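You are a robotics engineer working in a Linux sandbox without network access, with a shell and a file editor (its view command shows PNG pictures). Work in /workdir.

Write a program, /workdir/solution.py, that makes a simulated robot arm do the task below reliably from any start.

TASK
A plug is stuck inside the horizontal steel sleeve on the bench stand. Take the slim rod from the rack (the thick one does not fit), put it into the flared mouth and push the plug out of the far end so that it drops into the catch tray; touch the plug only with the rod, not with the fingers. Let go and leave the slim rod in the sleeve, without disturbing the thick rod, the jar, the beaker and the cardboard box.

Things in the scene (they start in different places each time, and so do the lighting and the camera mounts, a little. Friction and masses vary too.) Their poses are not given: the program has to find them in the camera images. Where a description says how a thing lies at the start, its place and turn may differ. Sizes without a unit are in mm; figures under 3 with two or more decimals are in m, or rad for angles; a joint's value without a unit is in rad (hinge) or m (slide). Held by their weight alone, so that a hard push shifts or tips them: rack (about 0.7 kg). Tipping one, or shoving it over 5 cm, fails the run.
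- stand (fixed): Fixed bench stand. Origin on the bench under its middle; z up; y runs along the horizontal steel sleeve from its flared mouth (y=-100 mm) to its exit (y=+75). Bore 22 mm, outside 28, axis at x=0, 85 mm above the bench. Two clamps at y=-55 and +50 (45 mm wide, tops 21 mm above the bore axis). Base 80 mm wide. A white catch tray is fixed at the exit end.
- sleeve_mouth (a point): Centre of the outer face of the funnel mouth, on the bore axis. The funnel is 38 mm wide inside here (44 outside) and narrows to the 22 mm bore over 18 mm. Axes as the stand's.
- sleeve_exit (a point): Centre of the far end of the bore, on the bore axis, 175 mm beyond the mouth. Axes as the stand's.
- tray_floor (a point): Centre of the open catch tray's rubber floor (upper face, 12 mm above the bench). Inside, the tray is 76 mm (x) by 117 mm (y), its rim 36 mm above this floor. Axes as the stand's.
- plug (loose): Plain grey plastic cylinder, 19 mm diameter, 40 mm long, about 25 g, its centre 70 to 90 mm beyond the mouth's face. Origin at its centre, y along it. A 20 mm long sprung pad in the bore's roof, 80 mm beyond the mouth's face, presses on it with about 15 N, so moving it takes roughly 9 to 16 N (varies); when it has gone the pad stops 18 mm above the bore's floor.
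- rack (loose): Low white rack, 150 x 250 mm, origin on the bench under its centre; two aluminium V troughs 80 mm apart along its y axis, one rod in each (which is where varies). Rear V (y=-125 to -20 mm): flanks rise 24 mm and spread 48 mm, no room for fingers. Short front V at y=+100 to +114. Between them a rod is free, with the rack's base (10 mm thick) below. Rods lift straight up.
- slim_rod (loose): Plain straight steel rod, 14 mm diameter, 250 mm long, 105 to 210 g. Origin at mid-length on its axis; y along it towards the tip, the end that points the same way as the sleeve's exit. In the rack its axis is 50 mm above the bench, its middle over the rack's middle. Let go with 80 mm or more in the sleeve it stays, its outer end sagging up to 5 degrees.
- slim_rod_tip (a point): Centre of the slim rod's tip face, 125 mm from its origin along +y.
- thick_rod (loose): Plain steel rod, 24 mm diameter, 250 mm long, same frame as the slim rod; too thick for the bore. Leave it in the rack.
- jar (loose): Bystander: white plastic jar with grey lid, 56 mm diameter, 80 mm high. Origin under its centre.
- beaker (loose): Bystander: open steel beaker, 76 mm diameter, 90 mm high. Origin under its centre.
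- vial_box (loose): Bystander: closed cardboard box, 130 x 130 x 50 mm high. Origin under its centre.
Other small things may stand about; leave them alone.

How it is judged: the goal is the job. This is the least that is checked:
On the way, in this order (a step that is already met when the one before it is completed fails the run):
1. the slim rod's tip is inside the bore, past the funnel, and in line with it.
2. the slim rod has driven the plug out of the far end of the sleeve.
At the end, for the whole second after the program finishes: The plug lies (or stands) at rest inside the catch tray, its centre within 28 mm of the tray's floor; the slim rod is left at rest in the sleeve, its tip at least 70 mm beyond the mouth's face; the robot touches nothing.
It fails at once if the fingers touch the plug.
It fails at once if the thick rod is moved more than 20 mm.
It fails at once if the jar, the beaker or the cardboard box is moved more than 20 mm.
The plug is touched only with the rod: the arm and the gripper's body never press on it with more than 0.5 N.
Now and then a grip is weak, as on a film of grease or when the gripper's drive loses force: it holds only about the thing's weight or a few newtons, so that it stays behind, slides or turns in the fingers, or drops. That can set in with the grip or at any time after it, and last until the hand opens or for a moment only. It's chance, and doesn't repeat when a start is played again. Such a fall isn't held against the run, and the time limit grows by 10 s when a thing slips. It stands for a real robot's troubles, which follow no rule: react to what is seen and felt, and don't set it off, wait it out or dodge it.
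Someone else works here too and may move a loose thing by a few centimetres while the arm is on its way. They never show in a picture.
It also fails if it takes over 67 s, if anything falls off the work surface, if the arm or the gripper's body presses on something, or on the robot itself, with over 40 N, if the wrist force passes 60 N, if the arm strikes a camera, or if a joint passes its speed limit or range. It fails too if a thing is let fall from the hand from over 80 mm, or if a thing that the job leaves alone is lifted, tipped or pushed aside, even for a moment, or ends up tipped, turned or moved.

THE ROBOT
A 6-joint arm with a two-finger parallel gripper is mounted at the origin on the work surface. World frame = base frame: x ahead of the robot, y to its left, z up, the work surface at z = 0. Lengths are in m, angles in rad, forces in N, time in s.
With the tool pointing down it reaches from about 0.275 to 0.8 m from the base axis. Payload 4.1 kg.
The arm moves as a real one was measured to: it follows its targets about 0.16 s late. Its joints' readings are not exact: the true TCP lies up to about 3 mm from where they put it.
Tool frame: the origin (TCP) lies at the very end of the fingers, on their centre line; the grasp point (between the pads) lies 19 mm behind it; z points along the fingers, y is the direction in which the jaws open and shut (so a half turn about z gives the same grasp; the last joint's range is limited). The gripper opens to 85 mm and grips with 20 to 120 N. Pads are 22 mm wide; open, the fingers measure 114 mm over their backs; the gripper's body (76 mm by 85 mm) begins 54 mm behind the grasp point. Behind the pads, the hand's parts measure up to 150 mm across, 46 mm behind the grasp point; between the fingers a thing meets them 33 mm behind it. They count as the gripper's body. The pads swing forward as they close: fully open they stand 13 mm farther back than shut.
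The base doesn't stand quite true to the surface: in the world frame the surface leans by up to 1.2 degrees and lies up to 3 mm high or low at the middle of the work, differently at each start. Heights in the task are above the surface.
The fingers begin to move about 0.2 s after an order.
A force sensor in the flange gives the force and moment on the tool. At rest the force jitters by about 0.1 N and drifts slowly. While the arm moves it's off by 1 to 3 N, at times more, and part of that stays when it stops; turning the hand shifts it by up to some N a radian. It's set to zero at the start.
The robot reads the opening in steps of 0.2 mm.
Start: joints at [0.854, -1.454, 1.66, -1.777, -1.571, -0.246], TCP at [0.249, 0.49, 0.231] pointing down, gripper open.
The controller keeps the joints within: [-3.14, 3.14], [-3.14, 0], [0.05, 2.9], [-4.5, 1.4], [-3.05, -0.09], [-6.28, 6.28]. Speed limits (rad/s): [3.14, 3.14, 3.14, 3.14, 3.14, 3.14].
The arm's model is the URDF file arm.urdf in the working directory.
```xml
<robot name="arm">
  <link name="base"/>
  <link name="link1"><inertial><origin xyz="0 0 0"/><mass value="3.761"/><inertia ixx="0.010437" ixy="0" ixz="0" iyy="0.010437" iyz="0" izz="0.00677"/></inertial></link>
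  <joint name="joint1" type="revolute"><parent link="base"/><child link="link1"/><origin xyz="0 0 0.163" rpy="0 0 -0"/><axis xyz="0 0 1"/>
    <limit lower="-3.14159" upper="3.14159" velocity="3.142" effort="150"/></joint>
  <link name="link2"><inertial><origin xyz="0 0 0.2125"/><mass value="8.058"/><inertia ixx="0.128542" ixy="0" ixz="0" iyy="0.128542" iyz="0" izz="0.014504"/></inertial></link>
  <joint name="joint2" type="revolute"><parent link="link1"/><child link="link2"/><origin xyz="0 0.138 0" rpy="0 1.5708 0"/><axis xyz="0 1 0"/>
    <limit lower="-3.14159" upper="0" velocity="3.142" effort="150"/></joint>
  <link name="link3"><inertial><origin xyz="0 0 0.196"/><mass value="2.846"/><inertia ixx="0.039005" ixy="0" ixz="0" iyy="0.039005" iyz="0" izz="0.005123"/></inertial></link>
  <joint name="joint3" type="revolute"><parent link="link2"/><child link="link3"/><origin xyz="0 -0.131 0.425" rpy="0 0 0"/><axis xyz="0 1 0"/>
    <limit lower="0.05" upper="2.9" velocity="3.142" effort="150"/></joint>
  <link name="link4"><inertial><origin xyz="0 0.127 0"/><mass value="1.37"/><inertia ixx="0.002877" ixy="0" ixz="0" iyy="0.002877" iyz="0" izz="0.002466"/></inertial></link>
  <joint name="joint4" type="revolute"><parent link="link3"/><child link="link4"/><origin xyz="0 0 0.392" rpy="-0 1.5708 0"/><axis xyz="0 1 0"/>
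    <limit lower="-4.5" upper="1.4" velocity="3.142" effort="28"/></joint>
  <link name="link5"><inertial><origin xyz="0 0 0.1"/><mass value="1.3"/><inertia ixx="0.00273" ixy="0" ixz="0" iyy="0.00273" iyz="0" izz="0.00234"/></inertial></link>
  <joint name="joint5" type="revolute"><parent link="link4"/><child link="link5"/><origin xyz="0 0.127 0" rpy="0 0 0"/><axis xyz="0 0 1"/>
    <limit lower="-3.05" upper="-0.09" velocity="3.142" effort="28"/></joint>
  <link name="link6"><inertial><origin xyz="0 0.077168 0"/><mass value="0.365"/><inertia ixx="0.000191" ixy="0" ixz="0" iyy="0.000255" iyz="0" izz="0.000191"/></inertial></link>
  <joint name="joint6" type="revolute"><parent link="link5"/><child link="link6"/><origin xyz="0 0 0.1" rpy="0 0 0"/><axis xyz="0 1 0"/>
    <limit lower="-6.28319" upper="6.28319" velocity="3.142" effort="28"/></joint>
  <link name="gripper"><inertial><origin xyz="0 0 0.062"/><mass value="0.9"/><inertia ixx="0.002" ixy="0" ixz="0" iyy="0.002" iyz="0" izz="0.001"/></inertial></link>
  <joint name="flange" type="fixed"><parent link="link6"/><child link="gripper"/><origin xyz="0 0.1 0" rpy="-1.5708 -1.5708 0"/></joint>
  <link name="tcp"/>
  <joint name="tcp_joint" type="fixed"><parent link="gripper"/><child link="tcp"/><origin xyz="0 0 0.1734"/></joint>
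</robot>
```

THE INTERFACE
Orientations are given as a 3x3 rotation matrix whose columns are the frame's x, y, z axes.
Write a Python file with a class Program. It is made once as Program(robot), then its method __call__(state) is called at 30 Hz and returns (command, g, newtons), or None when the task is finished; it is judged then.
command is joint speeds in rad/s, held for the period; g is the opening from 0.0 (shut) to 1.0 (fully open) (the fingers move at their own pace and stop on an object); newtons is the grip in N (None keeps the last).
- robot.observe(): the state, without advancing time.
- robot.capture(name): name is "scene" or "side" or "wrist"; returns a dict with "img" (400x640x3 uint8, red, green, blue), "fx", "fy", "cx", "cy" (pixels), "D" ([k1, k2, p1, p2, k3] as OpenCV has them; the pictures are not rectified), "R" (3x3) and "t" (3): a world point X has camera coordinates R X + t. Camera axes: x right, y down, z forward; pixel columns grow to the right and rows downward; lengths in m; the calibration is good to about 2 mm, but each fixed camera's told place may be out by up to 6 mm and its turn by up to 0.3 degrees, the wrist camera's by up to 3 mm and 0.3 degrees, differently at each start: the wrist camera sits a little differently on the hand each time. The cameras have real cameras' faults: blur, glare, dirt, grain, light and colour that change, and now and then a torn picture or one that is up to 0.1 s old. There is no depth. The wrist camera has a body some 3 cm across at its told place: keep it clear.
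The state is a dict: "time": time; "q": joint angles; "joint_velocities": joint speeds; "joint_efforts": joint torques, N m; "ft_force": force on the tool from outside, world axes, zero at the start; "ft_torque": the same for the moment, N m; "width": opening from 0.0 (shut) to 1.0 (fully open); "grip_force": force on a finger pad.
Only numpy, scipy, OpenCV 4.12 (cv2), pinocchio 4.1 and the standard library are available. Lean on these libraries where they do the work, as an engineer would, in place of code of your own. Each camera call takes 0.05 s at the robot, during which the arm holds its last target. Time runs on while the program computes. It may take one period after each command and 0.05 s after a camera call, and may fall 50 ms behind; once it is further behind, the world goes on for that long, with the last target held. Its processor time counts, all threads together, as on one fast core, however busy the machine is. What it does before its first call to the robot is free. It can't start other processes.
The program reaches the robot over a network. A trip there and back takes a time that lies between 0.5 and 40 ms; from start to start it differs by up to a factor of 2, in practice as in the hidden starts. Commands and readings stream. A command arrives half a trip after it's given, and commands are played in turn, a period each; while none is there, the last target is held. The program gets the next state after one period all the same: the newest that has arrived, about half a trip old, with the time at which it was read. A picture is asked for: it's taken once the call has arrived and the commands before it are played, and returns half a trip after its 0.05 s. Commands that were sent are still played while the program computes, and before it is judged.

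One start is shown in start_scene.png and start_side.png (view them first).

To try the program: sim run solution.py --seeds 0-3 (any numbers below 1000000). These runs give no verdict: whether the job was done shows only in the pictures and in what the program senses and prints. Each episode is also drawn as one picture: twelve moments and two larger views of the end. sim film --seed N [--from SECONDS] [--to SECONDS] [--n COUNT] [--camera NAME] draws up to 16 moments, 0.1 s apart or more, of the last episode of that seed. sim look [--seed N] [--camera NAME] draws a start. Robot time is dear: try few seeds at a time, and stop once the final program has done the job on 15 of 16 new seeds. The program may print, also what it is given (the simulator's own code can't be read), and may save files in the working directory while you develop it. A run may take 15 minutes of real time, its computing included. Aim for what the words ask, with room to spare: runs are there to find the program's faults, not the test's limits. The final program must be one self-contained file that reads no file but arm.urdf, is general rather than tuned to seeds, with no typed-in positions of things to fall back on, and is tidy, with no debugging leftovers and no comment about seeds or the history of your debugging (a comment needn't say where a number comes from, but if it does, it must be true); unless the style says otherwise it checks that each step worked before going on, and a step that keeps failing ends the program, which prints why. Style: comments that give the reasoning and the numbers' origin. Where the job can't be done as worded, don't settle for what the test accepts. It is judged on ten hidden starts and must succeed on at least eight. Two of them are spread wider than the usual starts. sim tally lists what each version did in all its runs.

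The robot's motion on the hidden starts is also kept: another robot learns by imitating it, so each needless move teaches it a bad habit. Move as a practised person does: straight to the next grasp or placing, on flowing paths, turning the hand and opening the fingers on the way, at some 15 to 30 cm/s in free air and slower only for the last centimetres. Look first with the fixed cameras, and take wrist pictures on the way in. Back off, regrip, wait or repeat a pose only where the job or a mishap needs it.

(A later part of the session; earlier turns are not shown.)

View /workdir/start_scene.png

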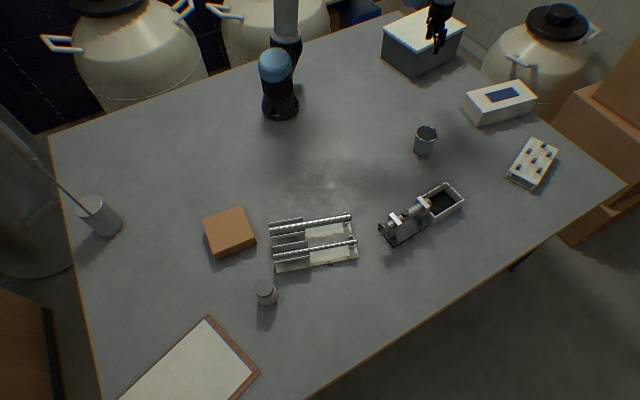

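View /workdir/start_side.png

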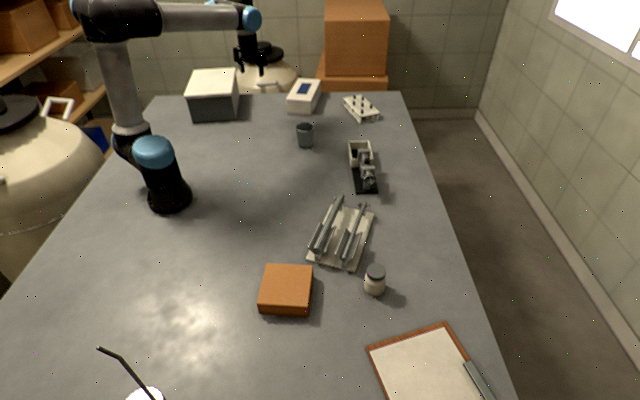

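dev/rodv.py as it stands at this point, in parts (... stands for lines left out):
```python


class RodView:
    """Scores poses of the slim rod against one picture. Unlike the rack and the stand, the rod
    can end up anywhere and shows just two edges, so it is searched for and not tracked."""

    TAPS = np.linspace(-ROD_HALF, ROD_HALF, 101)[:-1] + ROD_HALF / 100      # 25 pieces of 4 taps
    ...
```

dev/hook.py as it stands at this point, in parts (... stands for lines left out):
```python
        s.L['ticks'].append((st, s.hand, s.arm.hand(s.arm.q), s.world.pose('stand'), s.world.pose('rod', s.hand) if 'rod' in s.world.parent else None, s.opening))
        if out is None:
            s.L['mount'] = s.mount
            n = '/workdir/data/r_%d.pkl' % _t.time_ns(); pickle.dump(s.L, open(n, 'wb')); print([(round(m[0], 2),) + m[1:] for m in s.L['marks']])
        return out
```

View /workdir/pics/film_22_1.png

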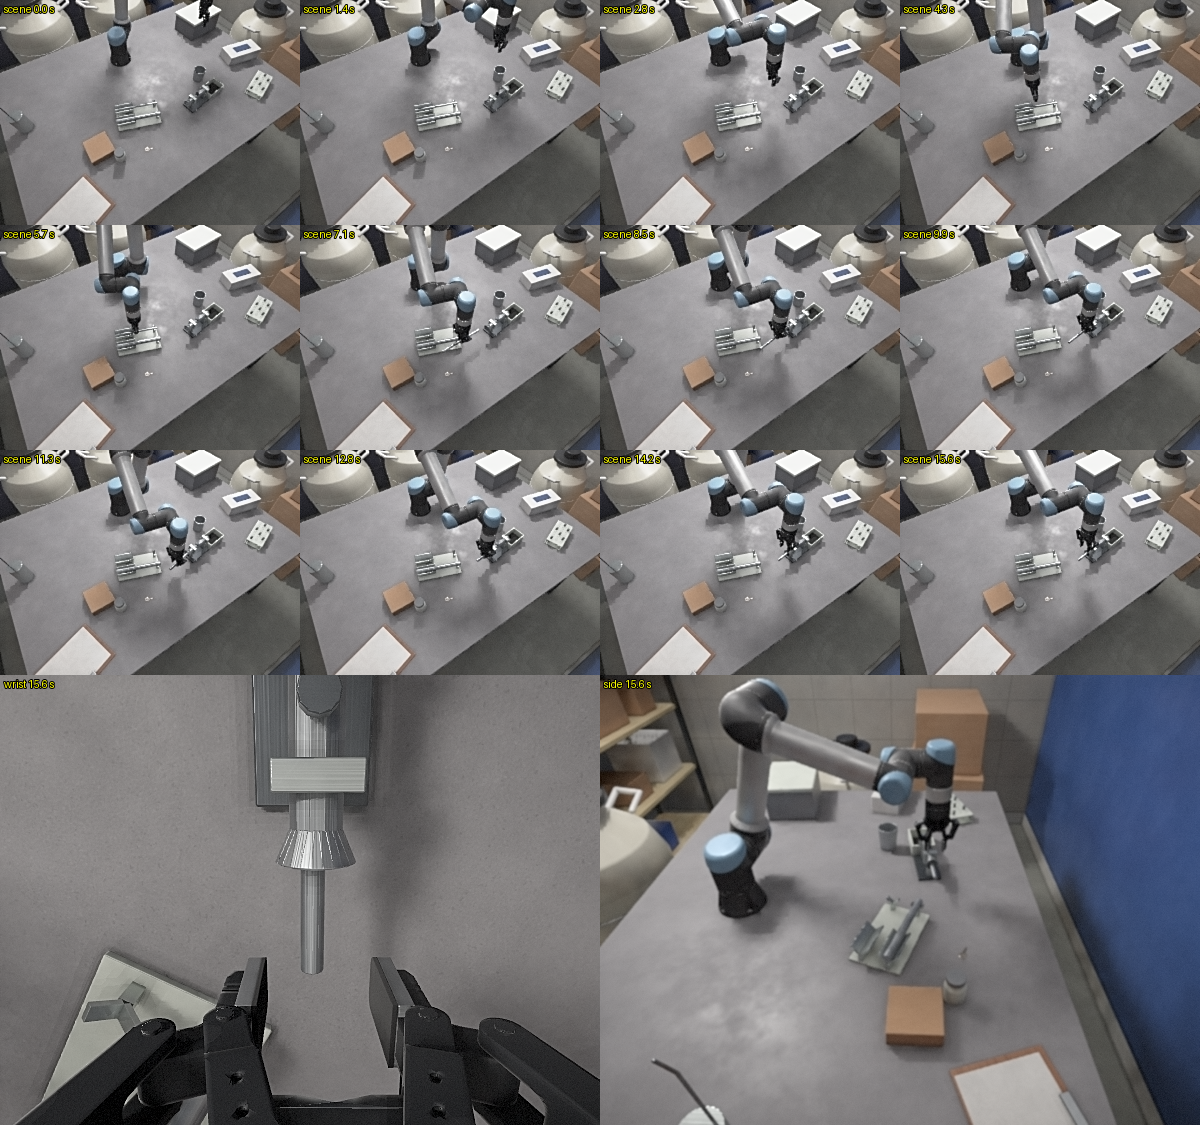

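```bash
cd /workdir; cat > solution.py <<'E'
"""Push the plug out of the sleeve with the slim rod.

The fixed cameras find the stand and the rack; wrist pictures on the way in refine both and tell
the slim rod from the thick one. The rack leaves room for fingers only near the rod's middle, and
a grip there gets the tip about 110 mm into the 175 mm sleeve. So the push takes two strokes with
a regrip between them, made when the rod is deep enough to stay by itself.

Each step is checked by the jaws' opening, the wrist force or a picture. After any mishap the hand
lets go where that is safe, looks where the rod really is, and carries on from there.

Every frame has y along the rods or the sleeve, z up and x to the right. That includes the "hand"
frame: origin at the TCP, y towards the wrist camera, jaws along x. Units are m, rad, N and s,
except where mm or degrees are named.
"""
import copy
import itertools

import cv2
import numpy as np
import pinocchio as pin
from numpy.linalg import inv, norm
from scipy.optimize import differential_evolution
from scipy.spatial.transform import Rotation

cv2.setNumThreads(1)                 # all threads' time counts, so more of them gain nothing

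MM, DEG, DT = 1e-3, np.pi / 180, 1 / 30
EX, EY, EZ = np.eye(3)
HAND_TO_TOOL = np.array([[0., 1, 0, 0], [1, 0, 0, 0], [0, 0, -1, 0], [0, 0, 0, 1]])

# From the task sheet. Depths are those of the rod's tip beyond the mouth's face.
ROD_HALF, ROD_R, THICK_R = 125 * MM, 7 * MM, 12 * MM
TROUGH_X, ROD_Z = 40 * MM, 50 * MM
THICK_Z = ROD_Z + (THICK_R - ROD_R) * np.sqrt(2)     # both rods lie in a 90 degree V
MOUTH_Y, BORE_Z, BORE_R = -100 * MM, 85 * MM, 11 * MM
THROAT, PAD_END, EXIT = 18 * MM, 90 * MM, 175 * MM   # depths; the plug's drag ends at PAD_END
JAW_SPAN = 85 * MM

# Measured.
EXPOSURE = .019                      # length of the wrist pictures' smear over the speed
WRIST_LEVER = .273                   # moment over force for a push at the TCP
OUTLINE = .98                        # the rods look this much slimmer than their diameters

# Chosen.
GRIP = 40                            # holds the plug's 16 N at any friction above 0.2
AIM_Z = BORE_Z - 2.3 * MM            # the floor is 4 mm below a centred rod, the pad 0 to 1 above
GOAL = EXIT + 9 * MM                 # the plug is out for certain, with a margin for the grip
KEEP_OFF = 17 * MM                   # pads' middle to the mouth: half a pad and 6 mm
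WEDGED = 45 * MM                     # from this depth a rod let go wedges itself in the bore
CARRY_Z = 108 * MM                   # rod's axis: it and the fingertips clear the 90 mm beaker
LEAD_IN = -4 * DEG                   # tip down at the mouth, which keeps the tail above the jar
FAST, BRISK, SLOW, PUSH = .28, .16, .09, .045        # speeds
TRIES = 6                            # mishaps before giving up


# ------------------------------------------------------------------------------- geometry

def matrix(pose):
    """4x4 matrix of a pose (x, y, z, yaw about z, pitch about x, roll about y)."""
    T = np.eye(4)
    T[:3, :3] = pin.exp3(pose[3] * EZ) @ pin.exp3(pose[4] * EX) @ pin.exp3(pose[5] * EY)
    T[:3, 3] = pose[:3]
    return T


def vector(T):
    """The inverse of matrix()."""
    return np.r_[T[:3, 3], Rotation.from_matrix(T[:3, :3]).as_euler("ZXY")]


def frame(x=0., y=0., z=0., yaw=0., pitch=0., roll=0.):
    return matrix(np.array([x, y, z, yaw, pitch, roll]))


def rod_frame(centre, axis):
    return frame(*centre, np.arctan2(-axis[0], axis[1]), np.arcsin(np.clip(axis[2], -1, 1)))


def apply(T, points):
    return points @ T[:3, :3].T + T[:3, 3]


def distance(A, B):
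    return norm(A[:3, 3] - B[:3, 3])


E
python3 - <<'E'
s=open('/workdir/dev/vis.py').read()
def rep(a,b):
    global s
    assert s.count(a)==1,a
    s=s.replace(a,b)
s=s[s.index('class Shape:'):s.index('EXPOSURE = .019')]
s=s[:s.index('def rod_shape')]+s[s.index('def pads_shape'):]
s=s.replace('np.linalg.norm','norm')
rep("s.cylinder(x, -16, 98, z, r, piece=9)","s.cylinder(x, -16, 98, z, r * OUTLINE, piece=9)")
rep('"rack", "rod", "pads"','"rack", "pads"')
rep("        self.beside_rod = self.free\n","")
rep("        self.beside_rod = without(self.free.copy(), -11 * MM, 11 * MM, -.1, ROD_HALF)\n","")
rep("def without(mask, x0","def blank(x0")
rep("return cv2.fillConvexPoly(mask,","cv2.fillConvexPoly(self.free,")
s=s.replace("without(self.free, ","blank(")
rep('''        holding = self.parent.get("rod") == "hand"
        mask = None if name == "pads" else shot.beside_rod if holding and not carried else shot.free
        uv, slope, inside = shot.project(camera, centre, mask)
''','''        uv, slope, inside = shot.project(camera, centre, None if carried else shot.free)
''')
rep('''    def pose(self, name, hand=None):
        return self._chain(name, self.x, {"world": np.eye(4), "hand": hand})[0]''','''    def pose(self, name):
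        return self._chain(name, self.x, {"world": np.eye(4)})[0]''')
rep('''    FRAMES = (''','''    EDGE_NOISE = .7                  # pixels, for one sharp piece
    FRAMES = (''')
rep("(EDGE_NOISE * vague)","(self.EDGE_NOISE * vague)")
rep("        new.debug = uv + normal * (A @ (z - start))[:, None], along, good, found - A @ (z - start), z\n","")
rep('''def pads_shape''','''def stand_top(x, y):
    """Height of the stand above the bench at points (x, y) of its frame, all in mm."""
    top = np.zeros_like(x)
    for half_x, y0, y1, z in ((40, -75, 76, 10), (42, 76, 201, 48), (14, -82, 75, 99),
                              (23, -100, -82, 107), (23, -63, -47, 106), (23, 42, 58, 106),
                              (10, -30, -10, 111)):
        top = np.where((abs(x) < half_x) & (y > y0) & (y < y1), np.maximum(top, z), top)
    return top


def rack_top(x, y, side):
    """The same for the rack with the thick rod in it. The Vs' vertices are 40 mm high."""
    off_trough, off_thick, along = abs(abs(x) - 40), x + 40 * side, abs(y) < 125
    in_v = along & (y < -20) & (off_trough < 28) | (abs(y - 107) < 7) & (off_trough < 20)
    top = np.where(in_v, np.minimum(40 + off_trough, 66), 10. * (along & (abs(x) < 75)))
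    thick = THICK_Z / MM + np.sqrt(np.maximum(12 ** 2 - off_thick ** 2, 0))
    return np.where(along & (abs(off_thick) < 12), np.maximum(top, thick), top)


def hand_points(opening):
    """Points on the hand's underside, for jaws anywhere between this opening and the rod. The
    sizes are the task sheet's with 2 mm or so to spare; the fingers taper to 9 mm at the tips."""
    gap = opening / MM / 2
    flank = [(x, 0, 13) for x in np.linspace(7, gap + 9, 6)]
    flank += [(gap + 16, 18, 13), (gap + 18, 38, 16), (gap + 36, 52, 16), (73, 65, 16), (44, 73, 40)]
    return np.array([(side * x, y * half_y, z) for x, z, half_y in flank
                     for side in (-1, 1) for y in (-1, 0, 1)]) * MM


def pads_shape''')
open('/workdir/solution.py','a').write(s.rstrip()+'\n')
E
cat >> solution.py <<'E'


class RodView:
    """Scores poses of the slim rod against one picture. Unlike the rack and the stand, the rod
    can end up anywhere and shows just two edges, so it is searched for and not tracked."""

    TAPS = (np.arange(100) - 49.5) / 50 * ROD_HALF           # 25 pieces of 10 mm, 4 taps each

    def __init__(self, shot, world):
        camera = world.camera(shot)
        self.eye = camera[:3, 3]
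        self.projection = (shot.K @ inv(camera)[:3]).astype(np.float32)
        maps = cv2.initUndistortRectifyMap(shot.K, shot.D, None, shot.K, shot.grey.shape[::-1],
                                           cv2.CV_32FC1)
        grey = cv2.remap(shot.grey, *maps, cv2.INTER_LINEAR, borderMode=cv2.BORDER_REPLICATE)
        scale = 1 / (8 * (.02 * cv2.blur(grey, (25, 25)) + 1))       # 1: a slope of 2 % a pixel
        self.slopes = cv2.merge([cv2.Sobel(grey, -1, d, 1 - d) * scale for d in (1, 0)])
        self.free = cv2.remap(shot.free, *maps, cv2.INTER_NEAREST)
        # The sleeve's facets look like a rod, and hide one that is inside: blank the sleeve.
        turn = np.linspace(0, 2 * np.pi, 16)
        rings = [(r * np.cos(a), MOUTH_Y + depth, BORE_Z + r * np.sin(a))
                 for depth, r in ((0, 23 * MM), (EXIT, 16 * MM)) for a in turn]
        outline = self.pixels(apply(world.pose("stand"), np.array(rings)))
        cv2.fillConvexPoly(self.free, cv2.convexHull(outline.clip(-5e3, 5e3).astype(np.int32)), 0)

    def pixels(self, points):
        p = points.astype(np.float32) @ self.projection[:, :3].T + self.projection[:, 3]
        return p[..., :2] / np.maximum(p[..., 2:], .01)

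    @staticmethod
    def _outline(strength_at):
        """Merit of a pair of edges, from the strength at (side, pixels outside the outline). Both
        must show, with calm beside them, which rules out the highlights along a wider thing."""
        a, b = (strength_at(side, 0) - .6 * strength_at(side, 3) for side in (-1, 1))
        return (a + b + np.minimum(a, b)) / 3 - .12

    def score(self, centres, axes):
        """For each pose, the sum over its pieces: positive where the rod's outline shows, negative
        where it doesn't, and zero where the piece is out of view."""
        across = np.cross(axes, self.eye - centres)
        across *= OUTLINE * ROD_R / norm(across, axis=1, keepdims=True)
        spine = centres[:, None] + self.TAPS[:, None] * axes[:, None]
        middle = self.pixels(spine)
        out = self.pixels(spine + across[:, None]) - middle
        along = middle[:, 52] - middle[:, 47]
        normal = along[:, ::-1] * np.float32([1, -1]) / (norm(along, axis=1, keepdims=True) + 1e-6)
        normal *= np.sign((normal * out[:, 50]).sum(1, keepdims=True))

        def strength_at(side, outside):
            at = middle + side * (out + outside * normal[:, None])
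            g = cv2.remap(self.slopes, at, None, cv2.INTER_LINEAR)
            g = g[..., 0] * normal[:, :1] + g[..., 1] * normal[:, 1:]
            g = abs(g.reshape(len(g), -1, 4).mean(2))
            return g / (g + 1)

        left, right = (cv2.remap(self.free, (middle + side * out)[:, 2::4].copy(), None,
                                 cv2.INTER_NEAREST) for side in (-1, 1))
        return (left * right * self._outline(strength_at)).sum(1)

    def sightings(self, plane, count):
        """The likeliest rod-like stripes in the picture, as their ends on a plane's z = 0. The
        rod's true height changes its apparent width by a pixel or so, which the blur forgives."""
        x, y = np.meshgrid(np.arange(-280, 281) * MM, np.arange(-280, 281, 5) * MM)
        grid = np.stack([x, y, 0 * x], -1).astype(np.float32)
        found = []
        for yaw in np.arange(-90, 90, 1.25) * DEG:
            T = plane @ frame(yaw=yaw)
            at = self.pixels(apply(T.astype(np.float32), grid))
            along = at[57, 280] - at[55, 280]
            g = cv2.remap(self.slopes, at, None, cv2.INTER_LINEAR)
            g = abs(cv2.blur((g[..., 0] * along[1] - g[..., 1] * along[0]) / norm(along), (1, 3)))
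            g = cv2.dilate(g / (g + 1), np.ones((1, 2)))
            merit = self._outline(lambda side, outside: np.roll(g, -side * (7 + outside), 1))
            merit *= cv2.erode(cv2.remap(self.free, at, None, cv2.INTER_NEAREST), np.ones((1, 21)))
            merit = cv2.blur(merit, (1, 50), borderType=cv2.BORDER_CONSTANT)
            for _ in range(3):
                row, column = np.unravel_index(merit.argmax(), merit.shape)
                ends = apply(T, grid[row, column] + np.outer([-1, 1], ROD_HALF * EY))
                found.append((merit[row, column], ends))
                merit[:, max(column - 6, 0):column + 7] = -1
        distinct = []
        for _, ends in sorted(found, key=lambda f: -f[0]):
            if all(norm(np.cross(ends - a, b - a), axis=1).max() / norm(b - a) > 10 * MM
                   for a, b in distinct):
                distinct.append(ends)
            if len(distinct) == count:
                break
        return distinct


def rod_score(views, rod):
    return sum(view.score(rod[None, :3, 3], rod[None, :3, 1])[0] for view in views)


def seek_rod(views, rod, reach, pivot=0., effort=18):
    """The score and the pose of the rod's best fit within reach of a pose. reach: x, y, z in mm,
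    yaw and pitch in degrees, about the point of the rod's axis at y = pivot."""
    reach = np.array(reach) * [MM, MM, MM, DEG, DEG]
    free = reach > 0

    def poses(values):
        p = np.zeros((5, values.size // free.sum()))
        p[free] = values.reshape(free.sum(), -1)
        x, y, z, yaw, pitch = p
        axes = np.c_[-np.sin(yaw) * np.cos(pitch), np.cos(yaw) * np.cos(pitch), np.sin(pitch)]
        centres = np.c_[x, 0 * y + pivot, z] + (y - pivot)[:, None] * axes
        return apply(rod, centres), axes @ rod[:3, :3].T

    def cost(values):
        centres, axes = poses(values)
        return -sum(view.score(centres, axes) for view in views)

    best = differential_evolution(cost, np.c_[-reach, reach][free], x0=np.zeros(free.sum()), rng=0,
                                  popsize=16, maxiter=effort, tol=0, polish=False,
                                  vectorized=True, updating="deferred")
    (centre,), (axis,) = poses(best.x)
    return -best.fun, rod_frame(centre, axis)


def raise_sighting(views, ends, bench):
    """A stripe in the first view fixes the rod but for its ends' heights; all views vote on those."""
    eye = views[0].eye
    high, low = apply(inv(bench), eye)[2], apply(inv(bench), ends)[:, 2]
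    heights = np.array(list(itertools.product(np.arange(7, 120, 4) * MM, repeat=2)))
    points = eye + (ends - eye) * ((high - heights) / (high - low))[..., None]
    centres, axes = points.mean(1), points[:, 1] - points[:, 0]
    axes /= norm(axes, axis=1, keepdims=True)
    best = sum(view.score(centres, axes) for view in views).argmax()
    return rod_frame(centres[best], axes[best])


# --------------------------------------------------------------------------------- moving

class Arm:
    """Leads a point along straight lines between goals and sends the arm a moving average of its
    pose. That rounds the corners and ramps the speed without overshoot, and lets a goal change
    at any moment."""

    TURN_RATE = 1.2                                          # rad/s
    WINDOW = np.hanning(13)[1:-1] / np.hanning(13).sum()     # 0.37 s: 1.5 m/s^2 up to 28 cm/s

    def __init__(self):
        self.model = pin.buildModelFromUrdf("arm.urdf")
        self.data = self.model.createData()
        self.tcp = self.model.getFrameId("tcp")
        self.q = self.point = self.trail = None

    def start(self, q):
        self.q = np.array(q)
        self.halt(self.hand(q))

    def hand(self, q):
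        pin.framesForwardKinematics(self.model, self.data, q)
        return self.data.oMf[self.tcp].homogeneous @ HAND_TO_TOOL

    def jacobian(self, q, axes):
        return pin.computeFrameJacobian(self.model, self.data, q, self.tcp, axes)

    def halt(self, T):
        """Drop whatever motion is still on its way and stay at T."""
        self.point = vector(T)
        self.trail = np.tile(self.point, (len(self.WINDOW), 1))

    def nudge(self, shift):
        """Shift the whole motion at once, past the averaging."""
        self.point[:3] += shift
        self.trail[:, :3] += shift

    def lead(self, goal, speed):
        """Move the leading point for one period. Says whether it has reached the goal."""
        gap = vector(goal) - self.point
        periods = max(norm(gap[:3]) / speed, abs(gap[3:]).max() / self.TURN_RATE) / DT
        self.point = self.point + gap / max(periods, 1)
        return periods < 1.5

    def command(self):
        self.trail = np.vstack([self.trail[1:], self.point])
        goal, q = matrix(self.WINDOW @ self.trail), self.q
        for _ in range(3):
            T, J = self.hand(q), self.jacobian(q, pin.LOCAL_WORLD_ALIGNED)
            error = np.r_[goal[:3, 3] - T[:3, 3], pin.log3(goal[:3, :3] @ T[:3, :3].T)]
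            q = q + J.T @ np.linalg.solve(J @ J.T + 1e-5 * np.eye(6), error)
        speeds = (q - self.q) / DT
        speeds /= max(1, abs(speeds).max() / 2)              # the limit is 3.14 rad/s
        self.q = self.q + speeds * DT
        return speeds


# -------------------------------------------------------------------------------- the job

class Failed(Exception):
    """The job can't go on."""


class Mishap(Exception):
    """A step went wrong, but the job can be taken up again from wherever the rod is."""


class Jammed(Mishap):
    """The rod meets more force than the plug accounts for."""


class Moved(Mishap):
    """The rod is no longer where the fingers were sent."""


class Program:
    """The job is one generator that yields once a period. Goals are functions, so that they follow
    the estimates; checks are generators, advanced once a period, that raise a Mishap."""

    def __init__(self, robot):
        self.arm, self.world = Arm(), World()
        self.stand_shape = stand_shape()
        self.rack_shapes = {side: rack_shape(side) for side in (-1, 1)}
        self.robot = robot
        self.mount = None                # the wrist camera's told pose in the hand frame
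        self.side = 1                    # the slim rod's trough
        self.rack_sightings = 0          # wrist pictures in a row that showed the rack
        self.side_sure = False
        self.rod = None                  # the rod's pose on the rack's frame, while not held
        self.held = None                 # the rod's pose in the hand frame, while held
        self.plug_free = False           # the plug has left the sprung pad
        self.give = np.zeros(3)          # how far the hand has yielded to the bore, stand's axes
        self.opening = JAW_SPAN
        self.force, self.moment = np.zeros(3), np.zeros(3)
        self.shot_time = 0.
        self.script = self.job()

    def __call__(self, state):
        self.state, self.time = state, state["time"]
        self.hand = self.arm.hand(state["q"])
        self.width = state["width"] * JAW_SPAN
        # In motion the force is noisy by a few N and wants smoothing; the moment is far cleaner.
        self.force = self.force + .35 * (state["ft_force"] - self.force)
        self.moment = self.moment + .7 * (state["ft_torque"] - self.moment)
        try:
            next(self.script)
        except StopIteration:
            return None
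        except Failed as reason:
            print(f"Stopped at {self.time:.1f} s: {reason}.")
            return None
        return self.arm.command(), self.opening / JAW_SPAN, GRIP

    def job(self):
        self.survey()
        for attempt in range(TRIES + 1):
            try:
                if attempt:
                    yield from self.recover()
                else:
                    yield from self.fly_in()
                if self.depth() < EXIT + 3 * MM:
                    yield from self.pick()
                    if not self.in_sleeve():
                        yield from self.carry()
                    yield from self.push()
                    yield from self.leave()
                print(f"Done at {self.time:.1f} s: the rod's tip is past the sleeve's exit.")
                return
            except Mishap as mishap:
                print(f"At {self.time:.1f} s: {mishap}.")
                self.arm.halt(self.hand)
        yield from self.let_go()
        raise Failed(f"still not done after {TRIES} recoveries")

    # ---- where things are

    def rod_pose(self):
        return self.world.pose("rack") @ self.rod if self.held is None else self.hand @ self.held

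    def set_rod(self, pose):
        self.held, self.rod = None, inv(self.world.pose("rack")) @ pose

    def seat(self):
        """The rod's place in its trough, in the rack's frame."""
        return frame(self.side * TROUGH_X, 0, ROD_Z)

    def on_stand(self, rod, y=ROD_HALF):
        """A point of the rod (by default its tip) in the stand's frame."""
        return apply(inv(self.world.pose("stand")) @ rod, y * EY)

    def in_sleeve(self):
        x, y, z = self.on_stand(self.rod_pose())
        return y > MOUTH_Y and np.hypot(x, z - BORE_Z) < 19 * MM

    def depth(self):
        return self.on_stand(self.rod_pose())[1] - MOUTH_Y if self.in_sleeve() else 0.

    def in_line(self, depth, pitch=0., x=0., z=AIM_Z):
        """The rod's pose with its tip at a depth in (or, if negative, before) the sleeve."""
        tip = frame(*(self.give + (x, MOUTH_Y + depth, z)), pitch=pitch)
        return self.world.pose("stand") @ tip @ frame(y=-ROD_HALF)

    def sagging(self, depth):
        """The pose of a rod let go in the sleeve. Unless its middle is past the throat it tips
        about the throat, until it meets the roof or the pad (18 mm above the floor)."""
        play, run = 2 * (BORE_R - ROD_R), max(depth - THROAT, 25 * MM)
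        slope = play / run
        if depth > PAD_END - 20 * MM:
            slope = min(slope, (18 * MM - 2 * ROD_R) / min(run, PAD_END - THROAT))
        if depth > THROAT + ROD_HALF + 3 * MM:
            slope = 0.
        return self.in_line(depth, np.arctan(slope), z=BORE_Z - play / 2 + slope * run)

    def holding(self, rod):
        """The hand's pose that puts the held rod at a pose."""
        return rod @ inv(self.held)

    def raised(self, T, by):
        return frame(*(by * self.world.pose("bench")[:3, 2])) @ T

    def height(self, T):
        return (inv(self.world.pose("bench")) @ T)[2, 3]

    def clearance(self, points):
        """How far points are above the bench, the stand, the rack and the thick rod."""
        xs, ys, z = apply(inv(self.world.pose("stand")), points).T / MM
        xr, yr, _ = apply(inv(self.world.pose("rack")), points).T / MM
        return (z - np.maximum(stand_top(xs, ys), rack_top(xr, yr, self.side))) * MM

    def room(self, hands, opening):
        points = hand_points(opening)
        return self.clearance(np.vstack([apply(hand, points) for hand in hands])).min()

    # ---- looking

    def shoot(self, name):
        shot = Shot(name, self.robot.capture(name))
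        self.shot_time = self.time
        if name == "wrist":
            if self.mount is None:
                self.mount = inv(self.hand) @ shot.pose
            twist = self.arm.jacobian(self.state["q"], pin.WORLD) @ self.state["joint_velocities"]
            shot.ride_on_hand(self.mount, twist, self.width)
        return shot

    def adopt(self, shot, name, shape):
        """Take a picture's fit into the estimate if half of the edges agree with it."""
        world, good, seen = self.world.fit(shot, name, shape)
        if good >= max(12, seen / 2):
            self.world = world
            return True
        return False

    def survey(self):
        """Before moving: the wrist camera's place on the hand from the pads' outline (3 mm of
        error there would use up the bore's play), and the stand and rack from the fixed cameras."""
        self.arm.start(self.state["q"])
        if not any(self.adopt(self.shoot("wrist"), "pads", pads_shape()) for _ in range(3)):
            print("The pads don't show clearly; relying on the wrist camera's told place.")
        for _ in range(3):
            shots = [self.shoot("scene"), self.shoot("side")]
            if self.locate(shots, "stand") and self.locate(shots, "rack"):
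                self.rod = self.seat()
                return
        raise Failed("the fixed cameras don't show the stand and the rack")

    def locate(self, shots, name):
        """Search the bench within the arm's reach, coarsely and then finely. True finds score 0.25
        and more. The slim rod's side is only a guess from this far."""
        shapes = [self.stand_shape] if name == "stand" else list(self.rack_shapes.values())
        (_, pose), = self.world.sweep(shots, shapes[:1], (0, 0), (.27, .4),
                                      np.arange(-50, 51, 5) * DEG, 6 * MM)
        found = self.world.sweep(shots, shapes, pose[:2], (12 * MM, 12 * MM),
                                 pose[3] + np.arange(-4, 5) * DEG, 2 * MM)
        best = np.argmax([score for score, _ in found])
        self.world.place(name, "bench", found[best][1], [5, 5, 0], [1.5, 0, 0])
        if name == "rack" and not self.side_sure:
            self.side = list(self.rack_shapes)[best]
        return found[best][0] > .18

    def in_view(self, name, shape):
        """How many of a shape's pieces the wrist camera has ahead of the fingers just now."""
        x, y, z = apply(inv(self.hand @ self.mount) @ self.world.pose(name), shape.rows[:, :3]).T
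        return np.sum((abs(x) < .8 * z) & (y > -.53 * z) & (y < .2 * z))

    def look_at_rack(self, shot):
        """Weigh "the rack is where it was" against "it has been moved" and, until that is sure,
        against "the rods are the other way round". Yields between the fits to keep the pace."""
        world, good, seen = self.world.fit(shot, "rack", self.rack_shapes[self.side])
        options = [(good * 1.1 + 2, good, seen, world, self.side)]       # staying is likelier
        yield
        pose = self.world.local("rack")
        sides = [self.side] if self.side_sure else [-1, 1]
        found = self.world.sweep([shot], [self.rack_shapes[side] for side in sides], pose[:2],
                                 (.06, .06), pose[3] + np.arange(-8, 9) * 2.5 * DEG, 2.5 * MM)
        for side, (_, new) in zip(sides, found):
            change = abs(new - pose)
            if side != self.side or change[:2].max() > 4 * MM or change[3] > 2 * DEG:
                yield
                world = self.world.copy()
                world.place("rack", "bench", new, [2.5, 2.5, 0], [1.5, 0, 0])
                world, good, seen = world.fit(shot, "rack", self.rack_shapes[side])
                options.append((good, good, seen, world, side))
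        _, good, seen, world, side = max(options, key=lambda option: option[0])
        if good < max(20, seen / 2):
            self.rack_sightings = 0
            return
        self.rack_sightings = self.rack_sightings + 1 if side == self.side else 1
        if side != self.side:
            self.side = side
            self.rod = self.seat()
        self.world = world
        self.side_sure |= self.rack_sightings >= 2

    def watch_bench(self):
        """Wrist pictures on the way to the rack. Each holds the arm up for 0.05 s, so they are
        spaced out and taken only when there is something to see."""
        while True:
            yield
            if self.time - self.shot_time > .42:
                stand = self.in_view("stand", self.stand_shape) > 55
                rack = self.in_view("rack", self.rack_shapes[self.side]) > 45
                if stand or rack:
                    shot = self.shoot("wrist")
                    if stand:
                        self.adopt(shot, "stand", self.stand_shape)
                    if rack:
                        yield from self.look_at_rack(shot)

    def watch_loose_rod(self):
        """On the way to a rod that isn't in its trough: it may still be rolling."""
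        while True:
            yield
            if self.time - self.shot_time > .42:
                views, rod = [RodView(self.shoot("wrist"), self.world)], self.rod_pose()
                score, seen = seek_rod(views, rod, [12, 0, 0, 3, 0], effort=8)
                if score > rod_score(views, rod) + 1:
                    self.set_rod(seen)

    def watch_held_rod(self):
        """While carrying: has the rod sunk or turned between the pads? Its apparent width gives
        that to some 4 mm and 2 degrees; less than twice that is left to the funnel."""
        doubts = 0
        while True:
            yield
            if self.time - self.shot_time > (.1 if doubts else .6):
                shot = self.shoot("wrist")
                views, rod = [RodView(shot, self.world)], shot.hand @ self.held
                score, seen = seek_rod(views, rod, [.6, 0, 12, 0, 45], effort=8)
                change = vector(inv(rod) @ seen @ frame(y=60 * MM))
                slipped = abs(change[2]) > 8 * MM or abs(change[4]) > 6 * DEG
                doubts = doubts + 1 if slipped and score > rod_score(views, rod) + 1.2 else 0
                if doubts == 2:
                    self.held = matrix(vector(inv(shot.hand) @ seen) * [0, 1, 1, 0, 1, 0])
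                    raise Mishap("the rod has turned in the fingers")

    def rod_views(self):
        """Wrist and fixed pictures with the arm at rest. The stand, well known by now, takes the
        error out of the fixed cameras' told poses."""
        shots = [self.shoot(name) for name in ("wrist", "scene", "side")]
        views = [RodView(shots[0], self.world)]
        for shot in shots[1:]:
            world, good, seen = self.world.fit(shot, "stand", self.stand_shape)
            views.append(RodView(shot, world if good > seen / 2 else self.world))
        return shots, views

    def seek_in_sleeve(self, views, depths):
        """The best fit among rods that stick out of the mouth. A sagging rod also slews, as the
        pad's flat face turns it aside."""
        fits = [seek_rod(views, self.sagging(depth), [3, 0, 0, 5, 0], ROD_HALF - depth + THROAT, 4)
                for depth in depths]
        rod = max(fits, key=lambda fit: fit[0])[1]
        depth = self.on_stand(rod)[1] - MOUTH_Y
        return seek_rod(views, rod, [1, 15, 1, 1, 1 if depth > 80 * MM else 4],
                        ROD_HALF - depth + THROAT)

    def rested(self, rod):
        """A seen pose settled onto what lies below it, which fixes its height better than the
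        pictures do. Left as it is if that is far off: it then lies on something unknown."""
        y, x = np.meshgrid(np.linspace(-ROD_HALF, ROD_HALF, 101), np.linspace(-ROD_R, ROD_R, 15))
        underside = np.c_[x.ravel(), y.ravel(), -np.sqrt(np.maximum(ROD_R ** 2 - x.ravel() ** 2, 0))]
        gaps = self.clearance(apply(rod, underside))
        slopes = np.linspace(-.15, .15, 121)
        drops = (gaps + slopes[:, None] * underside[:, 1]).min(1)
        best = drops.argmax()
        if abs(drops[best]) + abs(slopes[best]) * ROD_HALF > 14 * MM:
            return rod
        return self.raised(rod, -drops[best]) @ frame(pitch=slopes[best])

    def find_rod(self):
        """Look down from above the rod's last place. Says whether it was found; if not, leaves the
        fixed cameras' best guess as the place to look next."""
        last, bench = self.rod_pose(), self.world.pose("bench")
        shots, views = self.rod_views()
        if self.in_view("rack", self.rack_shapes[self.side]) > 45:
            yield from self.look_at_rack(shots[0])
        seat = self.world.pose("rack") @ self.seat()
        fits = [seek_rod(views, seat, [.5, 50, 0, 0, 0], effort=8)]
        if norm(self.on_stand(last) - (0, MOUTH_Y, BORE_Z)) < .25:
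            fits.append(self.seek_in_sleeve(views, np.arange(45, 230, 15) * MM))
        # Those two are precise by construction, so a free fit must beat them clearly.
        fits = [(score * 1.1 + .5, rod) for score, rod in fits]
        below = bench @ frame(*apply(inv(bench), self.hand[:3, 3])[:2], 35 * MM, vector(last)[3])
        for ends in views[0].sightings(below, 6):
            score, rod = seek_rod(views, raise_sighting(views, ends, bench), [3, 40, 4, 1.5, 2])
            fits.append((score, self.rested(rod)))
        rod = max(fits, key=lambda fit: fit[0])[1]
        found = seek_rod(views[:1], rod, [2, 0, 0, 1, 0], effort=5)[0] > (1.5 if self.on_stand(rod)[1] > 0 else 2.5)
        if not found:
            lying = Shape()
            lying.cylinder(0, -120, 120, ROD_R / MM, ROD_R / MM)
            (_, pose), = self.world.sweep(shots[1:], [lying], (0, 0), (.3, .45),
                                          vector(last)[3] + np.arange(-88, 90, 2) * DEG, 3 * MM)
            rod = bench @ matrix(pose) @ frame(z=ROD_R)
        self.set_rod(rod)
        return found

    # ---- feeling

    def feel_bump(self, limit=12):
        """Motion alone shifts the force by up to 5 N."""
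        start = self.force
        while norm(self.force - start) < limit:
            yield
        raise Mishap("bumped into something")

    def feel_rod(self):
        """The jaws read 12 mm on the rod, and go on to 0 when it is gone."""
        while self.width > 8 * MM:
            yield
        raise Mishap("the rod has slipped out of the fingers")

    def feel_bore(self, drags):
        """Yield sideways to the bore's wall, stop on a jam, and note (depth, drag) in drags."""
        R = self.world.pose("stand")[:3, :3]
        force_0, moment_0 = self.unloaded
        while True:
            force = R.T @ (self.force - force_0)
            lever = WRIST_LEVER - self.held[2, 3]
            moment = R.T @ (self.moment - moment_0) / lever
            drag, side = -moment[0], np.array([-moment[1], 0, force[2]])
            drags.append((self.depth(), drag))
            if max(drag, -force[1]) > 21 or norm(side) > 21:
                raise Jammed("the rod jams")
            # With the arm's 0.2 s of lag, 0.5 mm/s per N is stable up to some 10 N/mm.
            excess = side - np.clip(side, [-1, 0, -3], [1, 0, 3])
            shift = np.clip(.5 * MM * excess * DT, -8 * MM - self.give, 8 * MM - self.give)
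            self.give = self.give + shift
            self.arm.nudge(R @ shift)
            yield

    # ---- moving

    def go(self, goal, speed, *checks):
        """Lead to a goal. The arm is still 0.35 s short of it on return, so that the next leg
        follows on without a stop."""
        there = False
        while not there:
            there = self.arm.lead(goal(), speed)
            for check in checks:
                next(check)
            yield

    def arrive(self, goal, within, *checks):
        deadline = self.time + 1.2
        while distance(self.hand, goal()) > within and self.time < deadline:
            yield from self.go(goal, SLOW, *checks)

    def wait(self, seconds):
        end = self.time + seconds
        while self.time < end:
            yield

    def let_go(self, opening=36 * MM):
        """The fingers start 0.2 s after the order and the arm takes longer than that to get going,
        so the next move can be ordered soon after."""
        if self.held is not None:
            self.set_rod(self.sagging(self.depth()) if self.depth() > WEDGED else self.rod_pose())
        self.opening = opening
        yield from self.wait(.15)

    def grip(self, goal):
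        self.unloaded = self.force, self.moment
        self.opening = 0.
        deadline = self.time + .9
        while self.time < deadline and (self.state["grip_force"] < GRIP / 2 or self.width > 16 * MM):
            yield from self.go(goal, SLOW)
        if not 8 * MM < self.width < 16 * MM:
            raise Mishap(f"the fingers closed to {self.width / MM:.0f} mm, not on the slim rod")
        # The pads centre the rod and square it to the jaws; its roll means nothing.
        self.held = matrix(vector(inv(self.hand) @ self.rod_pose()) * [0, 1, 1, 0, 1, 0])

    # ---- the steps

    def choose_grip(self):
        """The hand's pose in the rod's frame, and the opening to come in with: the first in order
        of preference that leaves the hand room, both here and on its way to the mouth.

        The bite is how far the fingertips reach past the rod's axis. Deep is secure, but the rack
        may stand before the mouth with the thick rod's top only 14 mm below the rod's path."""
        rod, depth = self.rod_pose(), self.depth()
        if depth > WEDGED:               # far enough back to finish, else as far as there is room
            wanted = ROD_HALF - GOAL - KEEP_OFF
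            places = np.arange(wanted, max(ROD_HALF - depth - KEEP_OFF - 25 * MM, wanted + MM), 6 * MM)
        else:                            # the balance point, where the rod's weight can't turn it
            places = np.array([-2, -14, 10, -30, -50, -70]) * MM
        rolls = np.array([0] if depth > WEDGED else [0, -10, 10, -20, 20]) * DEG
        options = []
        for opening, y, roll, bite in itertools.product((36 * MM, 26 * MM), places, rolls,
                                                        np.array([15, 12, 9.5, 7.5, 5.5]) * MM):
            grip = frame(y=y, roll=roll) @ frame(z=-bite)
            stroke = np.linspace(max(depth, WEDGED / 2), ROD_HALF - y - KEEP_OFF, 9)
            hands = [rod @ grip] + [self.in_line(d) @ frame(0, y, -bite) for d in stroke]
            spare = self.room(hands[:1], opening), self.room(hands[1:], 14 * MM)
            margin = min(spare) - (3 * MM if bite > 6 * MM else 1.2 * MM)
            if margin > 0:
                return grip, opening
            options.append((margin, grip, opening))
        margin, grip, opening = max(options, key=lambda option: option[0])
        if margin < -4 * MM:
            raise Failed("the rod lies where the fingers can't get at it")
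        return grip, opening

    def fly_in(self):
        """One sweep to above the rod, bent to pass within 11 cm of the sleeve: with the rod in hand
        the wrist camera can't see as far as the tip, so the stand is measured now."""
        watch = self.watch_bench()
        stand = self.world.pose("stand")
        start, end = vector(inv(stand) @ self.hand), vector(inv(stand) @ self.rod_pose())
        y = max(60 * MM, end[1] + 70 * MM)
        x = np.clip(np.interp(y, [end[1], start[1]], [end[0], start[0]]), -.11, .11)
        over = stand @ frame(x, y, .2, yaw=.6 * end[3])
        self.opening = 50 * MM
        yield from self.go(lambda: over, FAST, watch)
        yield from self.go(lambda: self.raised(self.rod_pose(), .105), .22, watch)
        self.watch = watch

    def pick(self):
        """Straight down onto the rod, watching for it to be moved."""
        seated = distance(self.rod @ inv(self.seat()), np.eye(4)) < 52 * MM and abs(self.rod[2, 3] - ROD_Z) < MM
        watch = self.watch if seated else self.watch_loose_rod()
        for _ in range(4):
            if seated:
                yield from self.confirm_rack(watch)
            grip, self.opening = self.choose_grip()
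            goal = lambda: self.rod_pose() @ grip
            try:
                yield from self.go(lambda: self.raised(goal(), 45 * MM), BRISK, watch)
                checks = watch, self.feel_bump(), self.expect_still()
                yield from self.go(goal, SLOW * 1.2, *checks)
                yield from self.arrive(goal, 7 * MM, *checks)
                break
            except Moved as change:
                print(f"At {self.time:.1f} s: {change}.")
                self.arm.halt(self.hand)
                clear = self.raised(self.hand, max(0, self.height(goal()) + .05 - self.height(self.hand)))
                yield from self.go(lambda: clear, BRISK)
        else:
            raise Mishap("the rod won't keep still")
        yield from self.grip(goal)

    def expect_still(self):
        start = self.rod_pose()
        while distance(self.rod_pose(), start) < 6 * MM:
            yield
        raise Moved("the rod has been moved")

    def confirm_rack(self, watch):
        """Stay above the rack until the wrist camera has seen it; normally it has on the way."""
        deadline = self.time + 2.5
        while not self.rack_sightings:
            yield from self.go(lambda: self.raised(self.rod_pose(), .105), BRISK, watch)
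            if self.time > deadline:
                self.locate([self.shoot("scene"), self.shoot("side")], "rack")
                raise Mishap("the wrist camera doesn't show the rack")

    def carry(self):
        """Straight up out of the V, then round the funnel (or over the stand, if the rod lay across
        it) and into line before the mouth."""
        checks = self.feel_rod(), self.feel_bump(15), self.watch_held_rod()
        self.shot_time = self.time
        rod, bench = self.rod_pose(), self.world.pose("bench")
        tip, tail = self.on_stand(rod), self.on_stand(rod, -ROD_HALF)
        behind = max(tip[1], tail[1]) < MOUTH_Y - 30 * MM
        beside = min(abs(tip[0]), abs(tail[0])) > 50 * MM and tip[0] * tail[0] > 0
        height = CARRY_Z if behind or beside or tip[1] < MOUTH_Y - 10 * MM else 135 * MM
        if abs(tip[2] - tail[2]) > 20 * MM:      # lift a slanting rod clear before levelling it
            clear = self.raised(self.hand, 80 * MM - min(tip[2], tail[2]))
            yield from self.go(lambda: clear, BRISK, *checks)
        x, y, _, yaw, _, _ = vector(inv(bench) @ rod)
        yield from self.go(lambda: self.holding(bench @ frame(x, y, height, yaw)), BRISK, *checks)
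        if not behind:
            aside = np.clip(tip[0], -50 * MM, 50 * MM)
            yield from self.go(lambda: self.holding(self.in_line(-30 * MM, LEAD_IN / 2, aside, height - 5 * MM)),
                               .25, *checks)
        yield from self.go(lambda: self.holding(self.in_line(-30 * MM, LEAD_IN, z=AIM_Z + 5 * MM)),
                           .22, *checks)
        yield from self.go(lambda: self.holding(self.in_line(0, LEAD_IN)), SLOW, *checks)
        self.unloaded = self.force, self.moment

    def push(self):
        """Strokes until the tip is past the exit, sliding the open fingers back between them."""
        while True:
            yield from self.stroke()
            if self.depth() > EXIT + 3 * MM:
                return
            yield from self.let_go()
            self.adopt(self.shoot("wrist"), "stand", self.stand_shape)
            self.set_rod(self.sagging(self.depth()))
            grip, self.opening = self.choose_grip()
            goal = lambda: self.rod_pose() @ grip
            bump = self.feel_bump()
            # Back at the present height at first, so that the fingertips stay clear of the rack.
            back = self.raised(goal(), max(0, self.height(self.hand) - self.height(goal())) / 2)
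            yield from self.go(lambda: back @ frame(y=15 * MM), BRISK, bump)
            yield from self.go(goal, BRISK, bump)
            yield from self.arrive(goal, 8 * MM, bump)
            yield from self.grip(goal)

    def stroke(self):
        """Level the rod and push until the pads are near the mouth or the goal is reached."""
        end = min(GOAL, ROD_HALF + self.held[1, 3] - KEEP_OFF)
        goal = lambda: self.holding(self.in_line(end))
        drags = []
        for retries in (2, 1, 0):
            checks = self.feel_rod(), self.feel_bore(drags)
            level = max(WEDGED, self.depth() + (12 * MM if self.plug_free else 0))
            try:
                yield from self.go(lambda: self.holding(self.in_line(min(level, end))), .06, *checks)
                yield from self.go(goal, .07 if self.plug_free else PUSH, *checks)
                yield from self.arrive(goal, 2.5 * MM, *checks)
                break
            except Jammed as jam:
                # Inside, the one edge to catch on is the pad's in the roof: try again lower.
                depth = self.depth()
                if not retries or depth < WEDGED:
                    raise
                print(f"At {self.time:.1f} s: {jam}; trying lower.")
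                self.arm.halt(self.hand)
                self.give = self.give - 1.5 * MM * EZ
                back = lambda: self.holding(self.in_line(depth - 12 * MM))
                yield from self.go(back, .06)
                yield from self.arrive(back, 3 * MM)
        if not self.plug_free and end > PAD_END + 10 * MM:
            self.confirm_release(np.array(drags))

    def confirm_release(self, drags):
        """The plug drags with 7 N or more until its rear face leaves the pad, and then not at all.
        If that wasn't felt at the right depth, the rod has slid in the fingers."""
        dragging = drags[drags[:, 1] > 4, 0]
        if len(dragging) < 3 or drags[-3:, 1].mean() > 3 or abs(dragging[-1] - PAD_END) > 7 * MM:
            raise Mishap("the plug didn't come free where it should: the rod slides in the fingers")
        self.plug_free = True

    def leave(self):
        """Up and away, to where the wrist camera sees how much of the rod still sticks out."""
        yield from self.let_go()
        away = self.raised(self.hand, 75 * MM) @ frame(y=-15 * MM)
        yield from self.go(lambda: away, .2)
        yield from self.arrive(lambda: away, 2 * MM)
        _, views = self.rod_views()
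        expected, _ = seek_rod(views, self.rod_pose(), [2, 5, 0, 2, 0], effort=8)
        score, rod = self.seek_in_sleeve(views, np.arange(110, 200, 15) * MM)
        if score > expected + 1 and self.on_stand(rod)[1] - MOUTH_Y < EXIT:
            self.set_rod(rod)
            raise Mishap("the rod is short of the exit")

    def put_back(self):
        """Lay a rod that has shifted in the fingers into its trough, which squares it again."""
        checks = self.feel_rod(), self.feel_bump(20)
        depth = self.on_stand(self.rod_pose())[1] - MOUTH_Y
        if depth > -25 * MM and abs(self.on_stand(self.rod_pose())[0]) < 40 * MM:
            out = frame(*(-(depth + 30 * MM) * self.world.pose("stand")[:3, 1])) @ self.hand
            yield from self.go(lambda: out, SLOW, checks[0])
            checks = self.feel_rod(), self.feel_bump(20)
        seat = self.world.pose("rack") @ self.seat() @ frame(y=6 * MM)
        up = self.raised(self.hand, max(0, 135 * MM - self.height(self.rod_pose())))
        yield from self.go(lambda: up, BRISK, *checks)
        yield from self.go(lambda: self.holding(self.raised(seat, 85 * MM)), .22, *checks)
        down = lambda: self.holding(self.raised(seat, 4 * MM))
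        yield from self.go(lambda: self.raised(down(), 30 * MM), BRISK, *checks)
        touch = self.feel_bump(7)
        yield from self.go(down, PUSH, checks[0], touch)
        yield from self.arrive(down, 2 * MM, checks[0], touch)

    def recover(self):
        """Let go where that is safe (opening also ends a weak grip), rise, and find the rod."""
        if self.held is not None and self.width > 8 * MM and self.depth() < WEDGED:
            try:
                yield from self.put_back()
            except Mishap:               # it has touched down early, or fallen: let go either way
                self.arm.halt(self.hand)
        yield from self.let_go(max(self.opening, 30 * MM))
        yield from self.wait(.15)
        self.give, self.watch = np.zeros(3), self.watch_bench()
        clear = self.raised(self.hand, max(0, .13 - self.height(self.hand)))
        yield from self.go(lambda: clear, BRISK)
        self.opening = 70 * MM           # out of the camera's way
        bench = self.world.pose("bench")
        for _ in range(3):
            x, y, _, yaw, _, _ = vector(inv(bench) @ self.rod_pose())
            lookout = bench @ frame(x, y, .2, yaw) @ frame(y=-25 * MM)
            yield from self.go(lambda: lookout, FAST)
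            yield from self.arrive(lambda: lookout, 1.5 * MM)
            if (yield from self.find_rod()):
                break
        else:
            raise Failed("the rod is nowhere to be seen")
        self.plug_free = self.depth() > PAD_END + 5 * MM
        if self.depth() < EXIT + 3 * MM:
            grip, self.opening = self.choose_grip()
            above = self.rod_pose() @ grip
            above = self.raised(above, max(45 * MM, .14 - self.height(above)))
            yield from self.go(lambda: above, .22)
E
cd dev; cat > hook.py <<'E'

import pickle, time as _t
_Base = Program
_fit = World.fit
LOG = dict(caps=[], notes=[], ticks=[], marks=[], extra=[])
def _logfit(self, shot, name, shape):
    w, g, n = _fit(self, shot, name, shape)
    if n:
        uv, al, *_ = w._edges(shot, name, shape, w.x)
    LOG['notes'].append((shot.idx, LOG['t'], name, g, n, w.x.copy(), (uv, al, np.ones(len(uv)), 0, 0) if n else None))
    return w, g, n
World.fit = _logfit
_seek = seek_rod
def seek_rod(views, rod, reach, *a, **k):
    s, r = _seek(views, rod, reach, *a, **k)
    LOG['extra'].append((LOG['t'], len(views), tuple(reach), s, rod_score(views, rod), vector(inv(rod) @ r), r))
    return s, r
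class _Rob:
    def __init__(s, r, p): s.r, s.p = r, p
    def capture(s, n):
        c = s.r.capture(n); LOG['caps'].append((n, c, s.p.state)); return c
def _marked(name):
    def f(s, *a, **k):
        LOG['marks'].append((round(s.time, 2), name, s.world.x.copy(), s.world.P.copy(), s.side)); return (yield from getattr(_Base, name)(s, *a, **k))
    return f
class Logged(_Base):
    def __init__(s, robot):
        for v in LOG.values():
            if isinstance(v, list): v.clear()
        super().__init__(_Rob(robot, s))
    for _n in 'pick carry stroke leave recover put_back find_rod'.split(): locals()[_n] = _marked(_n)
    def shoot(s, n):
        sh = super().shoot(n); sh.idx = len(LOG['caps']) - 1; return sh
    def job(s):
        yield from super().job()
        st = s.world.pose('stand'); g = st @ frame(0, .075, .18); s.opening = JAW_SPAN
        yield from s.go(lambda: g, .3); yield from s.arrive(lambda: g, .002); s.shoot('wrist')
    def __call__(s, st):
        LOG['t'] = st['time']
        out = super().__call__(st)
        LOG['ticks'].append((st, s.hand, s.give.copy(), s.world.pose('stand'), s.rod_pose() if s.rod is not None else None, s.opening))
        if out is None:
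            LOG['mount'] = s.mount; LOG['parent'] = s.world.parent
            pickle.dump(LOG, open('/workdir/data/r_%d.pkl' % _t.time_ns(), 'wb')); print(' '.join('%s@%.1f' % (m[1], m[0]) for m in LOG['marks']))
        return out
Program = Logged
E
cat > probe.py <<'E'
class Program(Logged):
    """Touch the bore's four walls at 45 mm depth to measure the true aiming error and the stiffness."""
    done = False
    def stroke(s):
        if not s.done:
            s.done = True
            mid = lambda: s.holding(s.in_line(.042))
            yield from s.go(mid, .06); yield from s.arrive(mid, .0005); yield from s.wait(.2)
            R = s.world.pose('stand')[:3, :3]; M0 = s.moment; F0 = s.force
            for d in (-EZ, EZ, EX, -EX):
                rows = []
                for k in range(90):
                    s.arm.lead(frame(*(R @ d * .010)) @ mid(), .007); yield
                    m = R.T @ (s.moment - M0); p = (s.on_stand(s.rod_pose()) - (0, 0, BORE_Z)) @ d * 1e3
                    f = abs(m[0]) / .11 if d[2] else abs(m[1]) / .26
                    rows.append((p, f))
                    if f > 2.5: break
                rows = np.array(rows); c = rows[rows[:, 1] < .5][-1]
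                print(d, 'contact at %.1f (4 = true)  stiffness %.1f' % (c[0], (rows[-1, 1] - c[1]) / (rows[-1, 0] - c[0] + 1e-6)))
                s.arm.halt(s.hand); yield from s.go(mid, .03); yield from s.arrive(mid, .0007)
        yield from super().stroke()
E
cat > mk.sh <<'E'
cd /workdir; cat solution.py dev/hook.py "$@" > dev/trial.py
E
sed -i "s/'rod',X\[3,:5\],'cam',X\[7,:3\],'shot',X\[8,:3\]/'cam',X[6,:3]/; s/print('%.2f'%st\['time'\],apply/print('%.2f'%st['time'],'give',C[[0,2]]*1e3,apply/" rep.py
cat >> rep.py <<'E'
def seeks(L):
    for t,n,reach,s,s0,d,r in L['extra']: print('%.2f'%t,n,reach,'%.1f (%.1f)'%(s,s0),(d*U)[:5],(vector(r)*U)[:5])
def trays(ids,name='o2'):
    ims=[cv2.resize(np.clip(run(i)['caps'][-1][1]['img'][:,200:500]*1.3,0,255).astype('uint8'),None,fx=.7,fy=.7) for i in ids]
    while len(ims)%8 and len(ims)>8: ims.append(ims[0]*0)
    save(name,np.vstack([np.hstack(ims[i:i+8]) for i in range(0,len(ims),8)]))
E
sh mk.sh dev/probe.py; cd ..; sim run dev/trial.py --seeds 0; sim run dev/trial.py --seeds 19;  sim run dev/trial.py --seeds 9
```

```text
seed 0: ran (30.29 s, 1.42 s of it while the program computed)
  peaks (forces smoothed over 0.04 s; joint_speed as a share of its limit): {'wrist_N': 7.74, 'joint_speed': 0.3}
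  printed:
    [-0. -0. -1.] contact at 2.8 (4 = true)  stiffness 0.7
    [0. 0. 1.] contact at 2.8 (4 = true)  stiffness 0.5
    [1. 0. 0.] contact at 0.3 (4 = true)  stiffness 0.3
    [-1. -0. -0.] contact at -0.1 (4 = true)  stiffness 1.0
    At 20.7 s: the rod is short of the exit.
    Done at 27.5 s: the rod's tip is past the sleeve's exit.
    pick@2.4 carry@4.1 stroke@14.9 stroke@18.1 leave@19.6 recover@20.7 find_rod@21.9 pick@23.6 stroke@25.1 leave@26.5
seed 0 drawn, picture: /workdir/pics/film_23_0.png
1 run
seed 19: stopped at 25.69 s: the force at the wrist passed 60 N (25.69 s, 1.07 s of it while the program computed)
  peaks (forces smoothed over 0.04 s; joint_speed as a share of its limit): {'wrist_N': 60.57, 'joint_speed': 0.23}
  printed:
    [-0. -0. -1.] contact at 12.5 (4 = true)  stiffness 0.0
    [0. 0. 1.] contact at 7.5 (4 = true)  stiffness 0.0
    [1. 0. 0.] contact at 5.5 (4 = true)  stiffness 0.9
    [-1. -0. -0.] contact at 3.0 (4 = true)  stiffness 0.8
    At 20.4 s: the plug didn't come free where it should: the rod slides in the fingers.
    At 25.7 s: bumped into something.
seed 19 drawn, picture: /workdir/pics/film_24_19.png
1 run
seed 9: ran (23.74 s, 0.15 s of it while the program computed)
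  peaks (forces smoothed over 0.04 s; joint_speed as a share of its limit): {'wrist_N': 6.01, 'joint_speed': 0.23}
  printed:
    [-0. -0. -1.] contact at 3.2 (4 = true)  stiffness 0.5
    [0. 0. 1.] contact at 4.3 (4 = true)  stiffness 0.8
    [1. 0. 0.] contact at 5.6 (4 = true)  stiffness 0.8
    [-1. -0. -0.] contact at 0.5 (4 = true)  stiffness 0.9
    Done at 20.9 s: the rod's tip is past the sleeve's exit.
    pick@2.8 carry@4.5 stroke@15.2 stroke@18.4 leave@19.9
seed 9 drawn, picture: /workdir/pics/film_25_9.png
1 run
```

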